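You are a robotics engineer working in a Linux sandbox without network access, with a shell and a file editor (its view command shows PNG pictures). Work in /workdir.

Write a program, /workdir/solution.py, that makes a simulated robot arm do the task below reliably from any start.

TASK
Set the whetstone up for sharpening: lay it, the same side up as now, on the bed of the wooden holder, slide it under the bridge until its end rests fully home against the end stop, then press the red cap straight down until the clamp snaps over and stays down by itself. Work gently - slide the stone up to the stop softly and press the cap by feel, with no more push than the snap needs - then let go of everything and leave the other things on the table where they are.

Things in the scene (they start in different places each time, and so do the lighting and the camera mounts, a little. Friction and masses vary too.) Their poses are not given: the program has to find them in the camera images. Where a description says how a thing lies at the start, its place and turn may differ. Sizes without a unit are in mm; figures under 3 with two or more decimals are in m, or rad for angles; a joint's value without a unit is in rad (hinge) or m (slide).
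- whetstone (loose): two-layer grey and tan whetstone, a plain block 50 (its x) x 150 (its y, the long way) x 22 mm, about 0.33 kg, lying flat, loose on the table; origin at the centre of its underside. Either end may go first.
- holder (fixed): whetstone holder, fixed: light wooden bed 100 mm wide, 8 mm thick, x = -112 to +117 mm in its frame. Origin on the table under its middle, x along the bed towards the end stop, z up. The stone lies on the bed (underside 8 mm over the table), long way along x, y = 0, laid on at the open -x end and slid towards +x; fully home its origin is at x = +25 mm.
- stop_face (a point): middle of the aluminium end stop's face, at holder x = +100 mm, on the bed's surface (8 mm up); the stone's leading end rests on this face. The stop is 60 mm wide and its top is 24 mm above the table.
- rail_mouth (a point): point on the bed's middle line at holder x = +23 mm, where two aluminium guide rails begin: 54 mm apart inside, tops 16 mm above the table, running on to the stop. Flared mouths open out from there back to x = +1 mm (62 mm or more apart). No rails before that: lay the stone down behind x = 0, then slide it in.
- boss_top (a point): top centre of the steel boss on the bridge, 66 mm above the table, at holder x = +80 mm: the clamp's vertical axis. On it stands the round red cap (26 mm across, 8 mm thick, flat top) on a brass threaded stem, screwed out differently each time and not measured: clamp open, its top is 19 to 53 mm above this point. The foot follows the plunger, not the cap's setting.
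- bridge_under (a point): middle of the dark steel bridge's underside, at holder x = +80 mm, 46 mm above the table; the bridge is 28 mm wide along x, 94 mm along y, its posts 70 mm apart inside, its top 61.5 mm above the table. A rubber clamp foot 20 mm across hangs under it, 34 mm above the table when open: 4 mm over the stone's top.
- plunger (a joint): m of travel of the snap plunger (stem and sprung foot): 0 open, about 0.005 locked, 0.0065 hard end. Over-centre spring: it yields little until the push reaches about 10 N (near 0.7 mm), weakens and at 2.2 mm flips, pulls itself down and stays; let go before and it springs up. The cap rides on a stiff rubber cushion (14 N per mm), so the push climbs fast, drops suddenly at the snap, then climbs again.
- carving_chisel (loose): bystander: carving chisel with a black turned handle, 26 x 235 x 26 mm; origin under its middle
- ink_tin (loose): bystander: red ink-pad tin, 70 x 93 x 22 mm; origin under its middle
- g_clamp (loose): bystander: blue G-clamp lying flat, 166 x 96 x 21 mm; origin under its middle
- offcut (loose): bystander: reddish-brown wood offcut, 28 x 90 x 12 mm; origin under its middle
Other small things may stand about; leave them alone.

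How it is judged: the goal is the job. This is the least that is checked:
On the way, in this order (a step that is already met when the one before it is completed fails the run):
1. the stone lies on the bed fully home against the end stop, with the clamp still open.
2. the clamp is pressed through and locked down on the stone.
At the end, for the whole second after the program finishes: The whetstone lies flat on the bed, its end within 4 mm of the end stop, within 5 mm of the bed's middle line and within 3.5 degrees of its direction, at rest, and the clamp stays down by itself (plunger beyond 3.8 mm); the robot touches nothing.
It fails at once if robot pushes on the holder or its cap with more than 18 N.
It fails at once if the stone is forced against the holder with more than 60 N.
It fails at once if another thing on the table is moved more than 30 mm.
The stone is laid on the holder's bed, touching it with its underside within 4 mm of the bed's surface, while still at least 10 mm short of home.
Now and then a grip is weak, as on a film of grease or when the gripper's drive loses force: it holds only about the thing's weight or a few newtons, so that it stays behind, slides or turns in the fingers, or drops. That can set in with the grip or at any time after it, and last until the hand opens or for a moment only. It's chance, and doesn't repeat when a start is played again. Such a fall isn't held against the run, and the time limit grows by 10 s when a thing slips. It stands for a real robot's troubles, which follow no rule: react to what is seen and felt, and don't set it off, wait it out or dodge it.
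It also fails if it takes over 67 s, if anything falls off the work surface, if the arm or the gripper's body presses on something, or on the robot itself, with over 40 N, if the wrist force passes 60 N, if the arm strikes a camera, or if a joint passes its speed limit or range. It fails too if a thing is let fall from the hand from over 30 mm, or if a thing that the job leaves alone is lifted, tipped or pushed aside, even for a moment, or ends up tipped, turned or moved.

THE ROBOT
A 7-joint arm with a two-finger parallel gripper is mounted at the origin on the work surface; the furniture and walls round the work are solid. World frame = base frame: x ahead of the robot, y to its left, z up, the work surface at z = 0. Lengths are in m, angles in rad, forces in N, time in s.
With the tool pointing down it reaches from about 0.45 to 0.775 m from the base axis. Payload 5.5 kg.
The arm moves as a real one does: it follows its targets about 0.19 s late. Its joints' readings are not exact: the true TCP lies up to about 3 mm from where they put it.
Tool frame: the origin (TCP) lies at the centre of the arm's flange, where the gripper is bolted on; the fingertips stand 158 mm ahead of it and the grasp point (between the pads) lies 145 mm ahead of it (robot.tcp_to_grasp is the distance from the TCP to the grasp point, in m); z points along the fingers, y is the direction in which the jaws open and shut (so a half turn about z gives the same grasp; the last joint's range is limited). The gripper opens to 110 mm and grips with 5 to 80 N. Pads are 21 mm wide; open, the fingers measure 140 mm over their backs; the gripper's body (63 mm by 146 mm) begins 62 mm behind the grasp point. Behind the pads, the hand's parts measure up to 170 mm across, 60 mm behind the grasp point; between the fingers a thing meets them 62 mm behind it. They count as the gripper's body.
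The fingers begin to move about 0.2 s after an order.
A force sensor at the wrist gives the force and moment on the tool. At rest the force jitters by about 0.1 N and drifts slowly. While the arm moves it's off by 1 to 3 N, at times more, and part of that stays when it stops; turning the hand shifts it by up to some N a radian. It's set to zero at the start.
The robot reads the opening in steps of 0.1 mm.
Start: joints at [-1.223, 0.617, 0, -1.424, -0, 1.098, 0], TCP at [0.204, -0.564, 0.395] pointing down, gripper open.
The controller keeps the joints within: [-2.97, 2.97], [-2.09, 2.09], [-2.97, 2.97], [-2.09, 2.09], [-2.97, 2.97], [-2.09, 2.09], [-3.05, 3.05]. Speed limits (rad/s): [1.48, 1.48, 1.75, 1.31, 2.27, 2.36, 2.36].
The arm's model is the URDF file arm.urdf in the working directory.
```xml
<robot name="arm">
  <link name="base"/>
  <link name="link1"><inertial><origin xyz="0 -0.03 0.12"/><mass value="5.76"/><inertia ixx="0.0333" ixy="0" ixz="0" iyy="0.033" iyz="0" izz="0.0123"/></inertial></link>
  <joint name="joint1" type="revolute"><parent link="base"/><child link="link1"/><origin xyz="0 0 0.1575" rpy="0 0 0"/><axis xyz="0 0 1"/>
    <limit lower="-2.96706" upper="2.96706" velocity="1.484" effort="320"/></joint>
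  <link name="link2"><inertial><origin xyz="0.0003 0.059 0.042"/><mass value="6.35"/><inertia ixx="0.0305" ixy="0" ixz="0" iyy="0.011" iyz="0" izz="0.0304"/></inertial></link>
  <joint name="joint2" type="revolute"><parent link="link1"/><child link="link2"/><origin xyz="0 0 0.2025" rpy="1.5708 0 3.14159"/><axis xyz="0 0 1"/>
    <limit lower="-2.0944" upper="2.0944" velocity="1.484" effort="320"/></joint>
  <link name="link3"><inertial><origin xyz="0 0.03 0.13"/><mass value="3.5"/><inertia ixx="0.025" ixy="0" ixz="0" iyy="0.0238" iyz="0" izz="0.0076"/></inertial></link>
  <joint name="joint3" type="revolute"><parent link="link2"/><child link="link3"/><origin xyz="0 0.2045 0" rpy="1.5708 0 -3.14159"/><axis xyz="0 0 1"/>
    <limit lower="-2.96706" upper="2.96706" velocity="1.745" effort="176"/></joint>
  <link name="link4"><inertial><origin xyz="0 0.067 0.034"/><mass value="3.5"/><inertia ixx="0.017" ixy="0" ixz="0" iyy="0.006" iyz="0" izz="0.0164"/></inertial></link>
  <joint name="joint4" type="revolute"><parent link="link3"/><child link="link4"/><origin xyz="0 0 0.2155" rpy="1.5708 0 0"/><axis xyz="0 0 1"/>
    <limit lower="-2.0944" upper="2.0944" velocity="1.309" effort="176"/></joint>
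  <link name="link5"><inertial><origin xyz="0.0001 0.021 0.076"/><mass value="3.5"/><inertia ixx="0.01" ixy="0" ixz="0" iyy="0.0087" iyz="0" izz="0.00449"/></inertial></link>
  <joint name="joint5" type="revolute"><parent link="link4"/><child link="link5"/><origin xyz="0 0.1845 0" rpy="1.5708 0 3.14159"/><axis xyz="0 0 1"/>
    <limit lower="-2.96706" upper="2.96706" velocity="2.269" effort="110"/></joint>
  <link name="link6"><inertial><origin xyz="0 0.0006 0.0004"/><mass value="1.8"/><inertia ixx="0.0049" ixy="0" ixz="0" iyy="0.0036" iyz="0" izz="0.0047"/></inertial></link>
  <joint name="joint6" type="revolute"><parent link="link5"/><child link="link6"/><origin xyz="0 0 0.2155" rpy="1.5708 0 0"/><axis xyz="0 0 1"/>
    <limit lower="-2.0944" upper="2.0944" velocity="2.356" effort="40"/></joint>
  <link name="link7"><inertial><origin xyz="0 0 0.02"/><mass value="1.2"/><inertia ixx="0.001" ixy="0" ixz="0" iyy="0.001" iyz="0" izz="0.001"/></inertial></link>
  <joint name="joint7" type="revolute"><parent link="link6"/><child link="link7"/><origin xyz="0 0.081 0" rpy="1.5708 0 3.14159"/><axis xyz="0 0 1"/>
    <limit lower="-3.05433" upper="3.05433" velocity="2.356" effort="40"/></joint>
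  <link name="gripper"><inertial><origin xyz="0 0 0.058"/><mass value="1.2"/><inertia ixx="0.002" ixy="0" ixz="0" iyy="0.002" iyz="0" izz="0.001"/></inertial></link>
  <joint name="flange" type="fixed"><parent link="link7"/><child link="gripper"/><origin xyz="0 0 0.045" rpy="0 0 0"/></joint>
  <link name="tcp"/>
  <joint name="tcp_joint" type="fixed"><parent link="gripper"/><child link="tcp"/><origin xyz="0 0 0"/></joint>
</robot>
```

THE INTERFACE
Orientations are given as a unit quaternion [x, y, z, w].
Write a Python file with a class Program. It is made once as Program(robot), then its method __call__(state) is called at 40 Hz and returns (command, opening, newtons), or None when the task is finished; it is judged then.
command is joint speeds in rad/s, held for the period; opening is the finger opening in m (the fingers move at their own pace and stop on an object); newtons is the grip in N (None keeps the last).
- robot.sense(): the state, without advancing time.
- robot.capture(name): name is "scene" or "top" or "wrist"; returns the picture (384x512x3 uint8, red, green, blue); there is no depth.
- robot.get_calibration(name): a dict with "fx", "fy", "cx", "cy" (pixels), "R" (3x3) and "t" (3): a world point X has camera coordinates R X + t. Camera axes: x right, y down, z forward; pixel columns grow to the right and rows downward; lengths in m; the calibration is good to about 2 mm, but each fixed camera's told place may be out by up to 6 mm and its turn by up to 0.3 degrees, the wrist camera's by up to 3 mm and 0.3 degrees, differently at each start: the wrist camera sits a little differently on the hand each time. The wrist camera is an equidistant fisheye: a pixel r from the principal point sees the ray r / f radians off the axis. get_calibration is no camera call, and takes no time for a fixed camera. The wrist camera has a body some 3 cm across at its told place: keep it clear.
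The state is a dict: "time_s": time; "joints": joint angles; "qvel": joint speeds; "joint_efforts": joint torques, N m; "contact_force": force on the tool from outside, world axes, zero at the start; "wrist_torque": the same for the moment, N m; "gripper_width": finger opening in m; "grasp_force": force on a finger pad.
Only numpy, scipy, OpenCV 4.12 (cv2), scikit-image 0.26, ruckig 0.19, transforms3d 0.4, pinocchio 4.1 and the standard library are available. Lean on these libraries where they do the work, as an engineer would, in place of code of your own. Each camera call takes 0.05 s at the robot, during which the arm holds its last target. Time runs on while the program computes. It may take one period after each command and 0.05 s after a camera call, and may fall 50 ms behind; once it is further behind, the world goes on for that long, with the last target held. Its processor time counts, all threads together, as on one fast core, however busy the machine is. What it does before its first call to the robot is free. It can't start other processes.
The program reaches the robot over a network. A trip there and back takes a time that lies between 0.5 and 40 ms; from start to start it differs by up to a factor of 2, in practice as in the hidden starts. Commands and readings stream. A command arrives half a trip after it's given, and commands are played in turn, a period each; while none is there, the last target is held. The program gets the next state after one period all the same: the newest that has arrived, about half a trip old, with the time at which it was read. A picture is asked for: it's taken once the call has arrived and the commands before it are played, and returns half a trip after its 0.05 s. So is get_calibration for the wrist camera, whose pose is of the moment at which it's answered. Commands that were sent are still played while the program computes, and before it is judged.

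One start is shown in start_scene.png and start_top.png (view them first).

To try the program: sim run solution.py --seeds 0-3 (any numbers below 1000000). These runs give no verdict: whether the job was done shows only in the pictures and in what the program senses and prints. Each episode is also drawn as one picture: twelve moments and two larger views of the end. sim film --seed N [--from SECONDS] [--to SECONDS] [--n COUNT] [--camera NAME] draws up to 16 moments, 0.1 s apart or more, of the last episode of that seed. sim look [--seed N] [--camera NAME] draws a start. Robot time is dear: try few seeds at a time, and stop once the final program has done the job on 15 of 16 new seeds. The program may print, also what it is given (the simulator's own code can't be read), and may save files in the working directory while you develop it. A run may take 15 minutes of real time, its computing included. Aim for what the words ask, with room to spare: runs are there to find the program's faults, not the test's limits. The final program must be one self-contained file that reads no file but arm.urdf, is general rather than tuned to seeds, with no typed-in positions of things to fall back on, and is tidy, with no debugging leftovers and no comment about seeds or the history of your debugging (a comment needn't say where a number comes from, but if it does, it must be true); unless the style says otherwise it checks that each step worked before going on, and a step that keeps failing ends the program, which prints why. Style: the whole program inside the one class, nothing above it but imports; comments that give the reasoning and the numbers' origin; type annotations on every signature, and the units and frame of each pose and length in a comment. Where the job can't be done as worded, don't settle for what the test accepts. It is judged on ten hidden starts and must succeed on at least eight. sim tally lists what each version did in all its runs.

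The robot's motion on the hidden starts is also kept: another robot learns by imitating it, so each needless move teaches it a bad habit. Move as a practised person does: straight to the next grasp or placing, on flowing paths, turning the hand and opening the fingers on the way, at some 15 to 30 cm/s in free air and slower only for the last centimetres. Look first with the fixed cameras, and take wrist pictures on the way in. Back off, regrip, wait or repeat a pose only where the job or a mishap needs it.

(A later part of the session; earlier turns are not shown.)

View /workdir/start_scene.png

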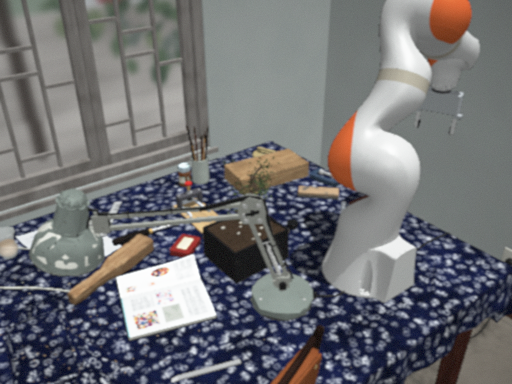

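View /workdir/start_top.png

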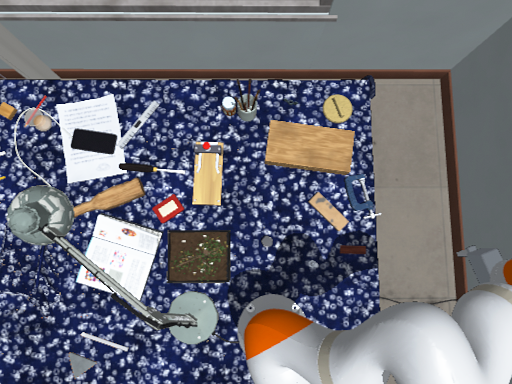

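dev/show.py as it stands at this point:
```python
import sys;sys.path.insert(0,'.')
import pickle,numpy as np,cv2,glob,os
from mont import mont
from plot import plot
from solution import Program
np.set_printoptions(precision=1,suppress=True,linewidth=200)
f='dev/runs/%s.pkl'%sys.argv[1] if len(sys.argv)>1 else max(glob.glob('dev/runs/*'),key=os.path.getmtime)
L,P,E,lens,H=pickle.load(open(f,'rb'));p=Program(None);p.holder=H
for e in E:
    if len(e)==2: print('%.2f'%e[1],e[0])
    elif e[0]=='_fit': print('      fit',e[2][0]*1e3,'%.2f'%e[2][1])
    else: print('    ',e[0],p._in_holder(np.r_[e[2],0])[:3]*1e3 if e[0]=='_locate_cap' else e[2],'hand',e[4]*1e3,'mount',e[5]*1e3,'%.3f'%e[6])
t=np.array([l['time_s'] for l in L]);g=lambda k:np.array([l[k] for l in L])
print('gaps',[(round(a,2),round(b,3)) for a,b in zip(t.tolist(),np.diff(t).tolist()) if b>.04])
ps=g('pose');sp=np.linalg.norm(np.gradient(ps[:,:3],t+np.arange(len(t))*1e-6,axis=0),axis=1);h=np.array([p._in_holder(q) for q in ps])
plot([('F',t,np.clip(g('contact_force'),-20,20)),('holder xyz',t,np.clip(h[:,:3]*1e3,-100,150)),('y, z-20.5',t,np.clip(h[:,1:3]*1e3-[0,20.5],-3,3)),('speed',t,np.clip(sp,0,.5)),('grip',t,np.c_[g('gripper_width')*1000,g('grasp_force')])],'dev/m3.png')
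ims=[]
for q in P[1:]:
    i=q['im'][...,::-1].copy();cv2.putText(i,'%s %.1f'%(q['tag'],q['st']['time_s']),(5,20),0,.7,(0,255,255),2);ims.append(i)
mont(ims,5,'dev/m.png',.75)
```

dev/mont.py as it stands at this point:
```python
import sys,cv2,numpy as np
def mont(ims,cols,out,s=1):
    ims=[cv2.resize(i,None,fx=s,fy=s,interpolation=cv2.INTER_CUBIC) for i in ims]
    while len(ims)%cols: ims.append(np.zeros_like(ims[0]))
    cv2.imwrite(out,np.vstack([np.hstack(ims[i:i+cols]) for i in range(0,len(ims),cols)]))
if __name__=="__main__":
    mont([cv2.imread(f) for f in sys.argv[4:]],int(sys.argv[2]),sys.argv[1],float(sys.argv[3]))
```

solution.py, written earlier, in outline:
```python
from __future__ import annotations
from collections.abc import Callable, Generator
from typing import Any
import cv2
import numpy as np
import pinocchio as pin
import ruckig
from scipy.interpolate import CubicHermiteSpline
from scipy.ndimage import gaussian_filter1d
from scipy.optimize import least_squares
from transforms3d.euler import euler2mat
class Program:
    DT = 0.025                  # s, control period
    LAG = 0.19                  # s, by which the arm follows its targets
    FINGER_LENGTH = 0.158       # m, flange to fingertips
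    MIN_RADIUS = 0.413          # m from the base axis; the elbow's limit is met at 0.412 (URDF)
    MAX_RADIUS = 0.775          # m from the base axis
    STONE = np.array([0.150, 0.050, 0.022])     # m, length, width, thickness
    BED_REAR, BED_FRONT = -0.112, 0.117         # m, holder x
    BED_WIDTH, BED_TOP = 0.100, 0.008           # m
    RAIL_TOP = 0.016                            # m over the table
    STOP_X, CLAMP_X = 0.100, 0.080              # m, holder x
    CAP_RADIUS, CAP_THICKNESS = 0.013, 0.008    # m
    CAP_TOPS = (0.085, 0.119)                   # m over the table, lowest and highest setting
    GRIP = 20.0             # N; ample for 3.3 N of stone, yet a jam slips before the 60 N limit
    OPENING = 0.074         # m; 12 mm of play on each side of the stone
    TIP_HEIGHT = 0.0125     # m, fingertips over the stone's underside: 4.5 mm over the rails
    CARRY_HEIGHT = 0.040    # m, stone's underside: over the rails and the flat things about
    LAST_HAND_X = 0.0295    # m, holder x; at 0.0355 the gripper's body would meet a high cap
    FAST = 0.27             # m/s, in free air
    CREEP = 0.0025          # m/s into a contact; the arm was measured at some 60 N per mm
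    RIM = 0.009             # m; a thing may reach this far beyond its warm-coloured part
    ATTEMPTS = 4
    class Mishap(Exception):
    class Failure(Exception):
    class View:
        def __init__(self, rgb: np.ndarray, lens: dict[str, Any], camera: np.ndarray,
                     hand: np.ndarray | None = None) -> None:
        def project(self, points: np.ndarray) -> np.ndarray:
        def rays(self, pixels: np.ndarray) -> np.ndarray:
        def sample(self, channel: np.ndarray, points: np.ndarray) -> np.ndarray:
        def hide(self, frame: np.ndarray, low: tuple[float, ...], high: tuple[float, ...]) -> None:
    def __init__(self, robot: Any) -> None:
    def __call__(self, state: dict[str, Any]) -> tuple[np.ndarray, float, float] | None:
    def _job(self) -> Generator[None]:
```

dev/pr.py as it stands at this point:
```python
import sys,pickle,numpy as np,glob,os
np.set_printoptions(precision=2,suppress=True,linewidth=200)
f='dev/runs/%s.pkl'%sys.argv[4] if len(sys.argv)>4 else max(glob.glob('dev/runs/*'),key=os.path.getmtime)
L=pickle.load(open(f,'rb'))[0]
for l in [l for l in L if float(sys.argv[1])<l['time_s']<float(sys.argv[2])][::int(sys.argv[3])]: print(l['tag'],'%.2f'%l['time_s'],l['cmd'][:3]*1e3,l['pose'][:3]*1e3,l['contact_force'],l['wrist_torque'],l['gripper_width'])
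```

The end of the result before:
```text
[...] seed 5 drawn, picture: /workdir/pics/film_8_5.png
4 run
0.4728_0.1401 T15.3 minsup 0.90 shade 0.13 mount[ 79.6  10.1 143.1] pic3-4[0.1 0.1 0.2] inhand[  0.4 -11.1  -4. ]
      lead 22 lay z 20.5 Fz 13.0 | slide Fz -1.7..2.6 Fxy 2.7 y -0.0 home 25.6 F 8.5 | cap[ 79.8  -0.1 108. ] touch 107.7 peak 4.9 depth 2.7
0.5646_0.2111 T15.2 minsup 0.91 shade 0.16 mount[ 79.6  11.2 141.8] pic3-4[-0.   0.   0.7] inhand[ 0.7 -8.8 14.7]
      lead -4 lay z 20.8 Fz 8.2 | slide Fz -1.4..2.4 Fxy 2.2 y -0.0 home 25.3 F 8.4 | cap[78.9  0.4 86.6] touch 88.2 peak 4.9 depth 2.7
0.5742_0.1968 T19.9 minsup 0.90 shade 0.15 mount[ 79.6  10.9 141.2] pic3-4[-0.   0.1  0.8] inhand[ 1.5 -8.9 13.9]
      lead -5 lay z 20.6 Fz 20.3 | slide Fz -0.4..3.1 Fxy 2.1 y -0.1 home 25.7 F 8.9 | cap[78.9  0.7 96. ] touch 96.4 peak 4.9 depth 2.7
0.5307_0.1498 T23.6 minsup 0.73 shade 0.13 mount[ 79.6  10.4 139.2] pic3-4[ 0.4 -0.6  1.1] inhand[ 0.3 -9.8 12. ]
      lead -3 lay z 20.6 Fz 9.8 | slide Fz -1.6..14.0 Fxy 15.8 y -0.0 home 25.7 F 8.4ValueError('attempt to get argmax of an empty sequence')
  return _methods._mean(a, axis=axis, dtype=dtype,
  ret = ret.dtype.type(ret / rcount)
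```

```bash
cd /workdir; python dev/show.py 0.5307_0.1498 | tail -42; python - <<'E'
import sys;sys.path.insert(0,'.');sys.path.insert(0,'dev')
import pickle,numpy as np,cv2,glob
from solution import Program as P
from mont import mont
np.set_printoptions(precision=2,suppress=True,linewidth=220)
ims=[]
for f in glob.glob('dev/runs/*'):
    L,Q,E,lens,H=pickle.load(open(f,'rb'));q=[q for q in Q if q['tag']=='_release'][0]
    class R: capture=lambda s,n:q['im'];sense=lambda s:q['st']
    p=P(R());p.state=q['before'];p.lens=lens;p.mount=q['mount'];p.holder=q['holder'];v=p._look()
    print(f,[e[6] for e in E if len(e)>2][-1],np.median(p._patch(v,p.holder,np.arange(.092,.102,.001),np.linspace(-.015,.015,15),.03),axis=0),np.median(p._patch(v,p.holder,np.array([.104,.112]),np.array([-.044,-.041,.041,.044]),.008),axis=1))
    ims.append(q['im'][20:170,130:400,::-1].copy());ims.append(cv2.cvtColor(np.clip(np.nan_to_num(v.yellowness[20:170,130:400])*600,0,255).astype('u1'),8))
mont(ims,4,'dev/m2.png',1.7)
E
```

View /workdir/dev/m2.png

View /workdir/dev/m3.png

```text
      fit [ 462.4  -14.9    0.  -993.8   -0.1] 0.94
     _calibrate_mount None hand [  0.3   0.  -12.5   0.    0. ] mount [ 79.6  10.4 139.2] 0.135
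4.41 _carry
6.16 _lay
      fit [451.5 155.4  36.8 -50.1   8.4] 1.00
     _refine_in_hand True hand [ 0.3  0.  -9.8  0.   8.4] mount [ 79.6  10.4 139.2] 0.135
      fit [532.7 154.1   1.6 -36.6  -0. ] 1.00
     _refine_holder None hand [ 0.3  0.  -9.8  0.   8.4] mount [ 79.6  10.4 139.2] 0.135
6.69 _touch_down
      fit [455.3 157.   10.7 -36.5  12.2] 0.98
     _refine_in_hand True hand [ 0.3  0.  -9.8  0.  12. ] mount [ 79.6  10.4 139.2] 0.135
      fit [532.8 154.1   1.8 -37.3  -0. ] 1.00
     _refine_holder None hand [ 0.3  0.  -9.8  0.  12. ] mount [ 79.6  10.4 139.2] 0.135
7.58 _slide
10.90 _release
     _seen_home False hand [ 0.3  0.  -9.8  0.  12. ] mount [ 79.6  10.4 139.2] 0.135
11.11 _let_go
11.18 _find_stone_again
12.20 _pick
      fit [543.6 154.3  11.2 -17.  -58.7] 0.73
     _refine_stone None hand [ 0.3  0.  -9.8  0.  12. ] mount [ 79.6  10.4 139.2] 0.135
      fit [532.3 154.8   2.1 -37.9  -0. ] 0.98
     _refine_holder None hand [ 0.3  0.  -9.8  0.  12. ] mount [ 79.6  10.4 139.2] 0.135
14.21 _slide
14.83 _let_go
15.11 _find_stone_again
16.09 _pick
      fit [541.8 154.5   8.  -30.3 -29. ] 0.76
     _refine_stone None hand [  0.    0.  -12.5   0.  -58.7] mount [ 79.6  10.4 139.2] 0.135
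      fit [532.3 154.6   1.7 -37.   -0. ] 1.00
     _refine_holder None hand [  0.    0.  -12.5   0.  -58.7] mount [ 79.6  10.4 139.2] 0.135
17.98 _slide
18.51 _let_go
18.78 _find_stone_again
19.79 _pick
      fit [544.1 154.4   8.  -28.7 -29.6] 0.74
     _refine_stone None hand [  0.    0.  -12.5   0.  -29. ] mount [ 79.6  10.4 139.2] 0.135
      fit [532.3 154.7   2.1 -37.6  -0. ] 1.00
     _refine_holder None hand [  0.    0.  -12.5   0.  -29. ] mount [ 79.6  10.4 139.2] 0.135
21.68 _slide
22.23 _let_go
gaps [(0.0, 0.083), (2.88, 0.083), (4.34, 0.092), (6.16, 0.083), (7.52, 0.083), (11.05, 0.083), (12.13, 0.092), (12.78, 0.083), (16.03, 0.083), (16.52, 0.092), (19.73, 0.083), (20.22, 0.083)]
dev/runs/0.5742_0.1968.pkl 0.15349750220775604 [0.03 0.13 0.13 0.13 0.14 0.16 0.16 0.15 0.1  0.  ] [0.25 0.24 0.26 0.27]
dev/runs/0.5307_0.1498.pkl 0.13494083285331726 [0.04 0.14 0.14 0.14 0.14 0.14 0.13 0.13 0.1  0.01] [0.15 0.15 0.09 0.08]
dev/runs/0.5391_0.1775.pkl 0.15750089287757874 [0.01 0.14 0.15 0.15 0.14 0.15 0.15 0.14 0.09 0.04] [0.23 0.24 0.26 0.26]
dev/runs/0.5646_0.2111.pkl 0.1600339710712433 [0.07 0.14 0.13 0.14 0.14 0.13 0.14 0.14 0.08 0.01] [0.09 0.11 0.21 0.21]
dev/runs/0.4728_0.1401.pkl 0.12613371014595032 [0.   0.08 0.15 0.16 0.16 0.16 0.16 0.16 0.12 0.01] [0.22 0.23 0.26 0.25]
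```

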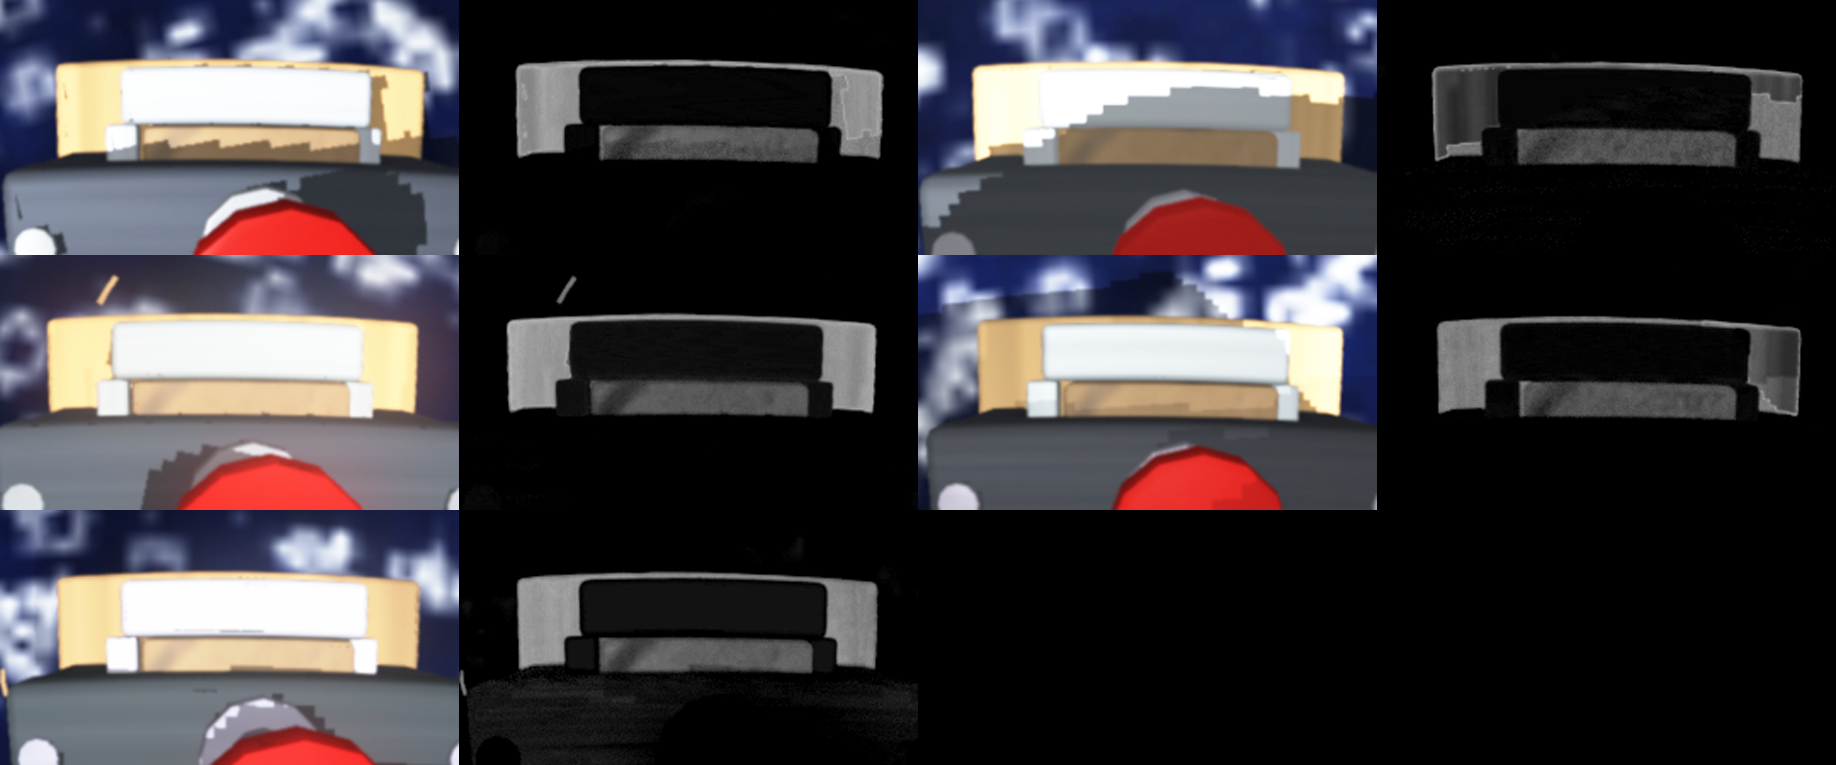

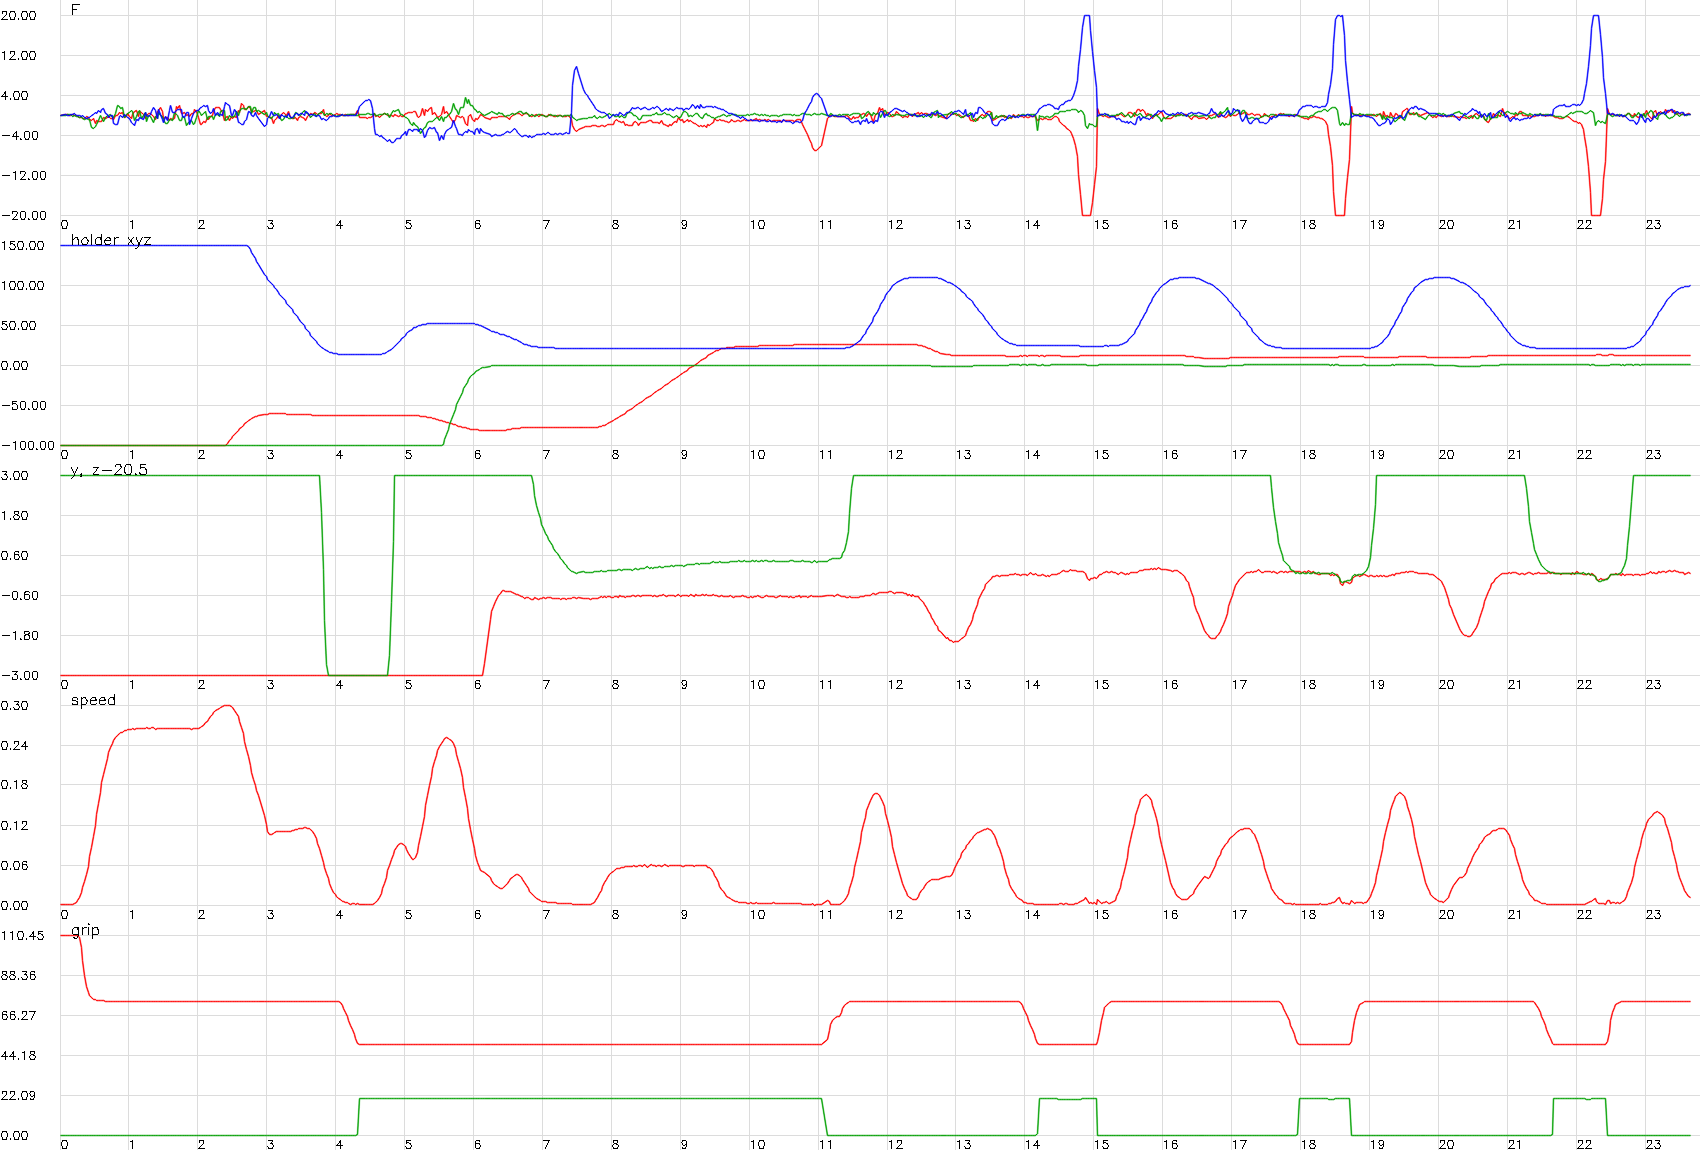

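```bash
cd /workdir; cat > dev/ld.py <<'E'
import sys;sys.path.insert(0,'.');sys.path.insert(0,'dev')
import pickle,numpy as np,cv2,glob,os
from solution import Program as P
from mont import mont
np.set_printoptions(precision=2,suppress=True,linewidth=220)
def load(n): return pickle.load(open('dev/runs/%s.pkl'%n,'rb'))
def replay(D,q):
    L,Q,E,lens,H=D
    class R: capture=lambda s,n:q['im'];sense=lambda s:q['st']
    p=P(R());p.state=q['before'];p.lens=lens;p.mount=q['mount'].copy();p.holder=q['holder'].copy();p.stone=q['stone'].copy();p.in_hand=q['in_hand'].copy()
    p.stone_shade=[e[6] for e in E if len(e)>2][-1];p.calibrated=True
    return p,p._look()
def vis(y,s):
    i=cv2.applyColorMap(np.clip(np.nan_to_num(y)/s*100,0,255).astype('u1'),cv2.COLORMAP_JET);i[np.isnan(y)]=0;return i
E
python - <<'E'
import sys;sys.path.insert(0,'dev')
from ld import *
D=load('0.5307_0.1498');a=[];b=[]
for k in(3,4,6,7):
    q=D[1][k];p,v=replay(D,q);p._hide_bridge(v);a.append(q['im'][:,100:420,::-1]);b.append(vis(v.yellowness,p.stone_shade)[:,100:420])
mont(a+b,4,'dev/m2.png',1.4)
im=D[1][5]['im']
print(im[70,168:200:3],im[60,350:364:3],im[90,350:364:3])
E
```

View /workdir/dev/m2.png

```text
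[[255 254 229]
 [255 254 231]
 [255 254 232]
 [255 254 234]
 [255 254 235]
 [255 254 232]
 [255 254 229]
 [255 254 230]
 [255 254 231]
 [255 254 236]
 [255 255 239]] [[208 174 133]
 [188 156 125]
 [155 128 110]
 [114  96  98]
 [ 99  85  95]] [[162 135  99]
 [168 138  97]
 [169 139  98]
 [167 137  96]
 [170 139  98]]
```

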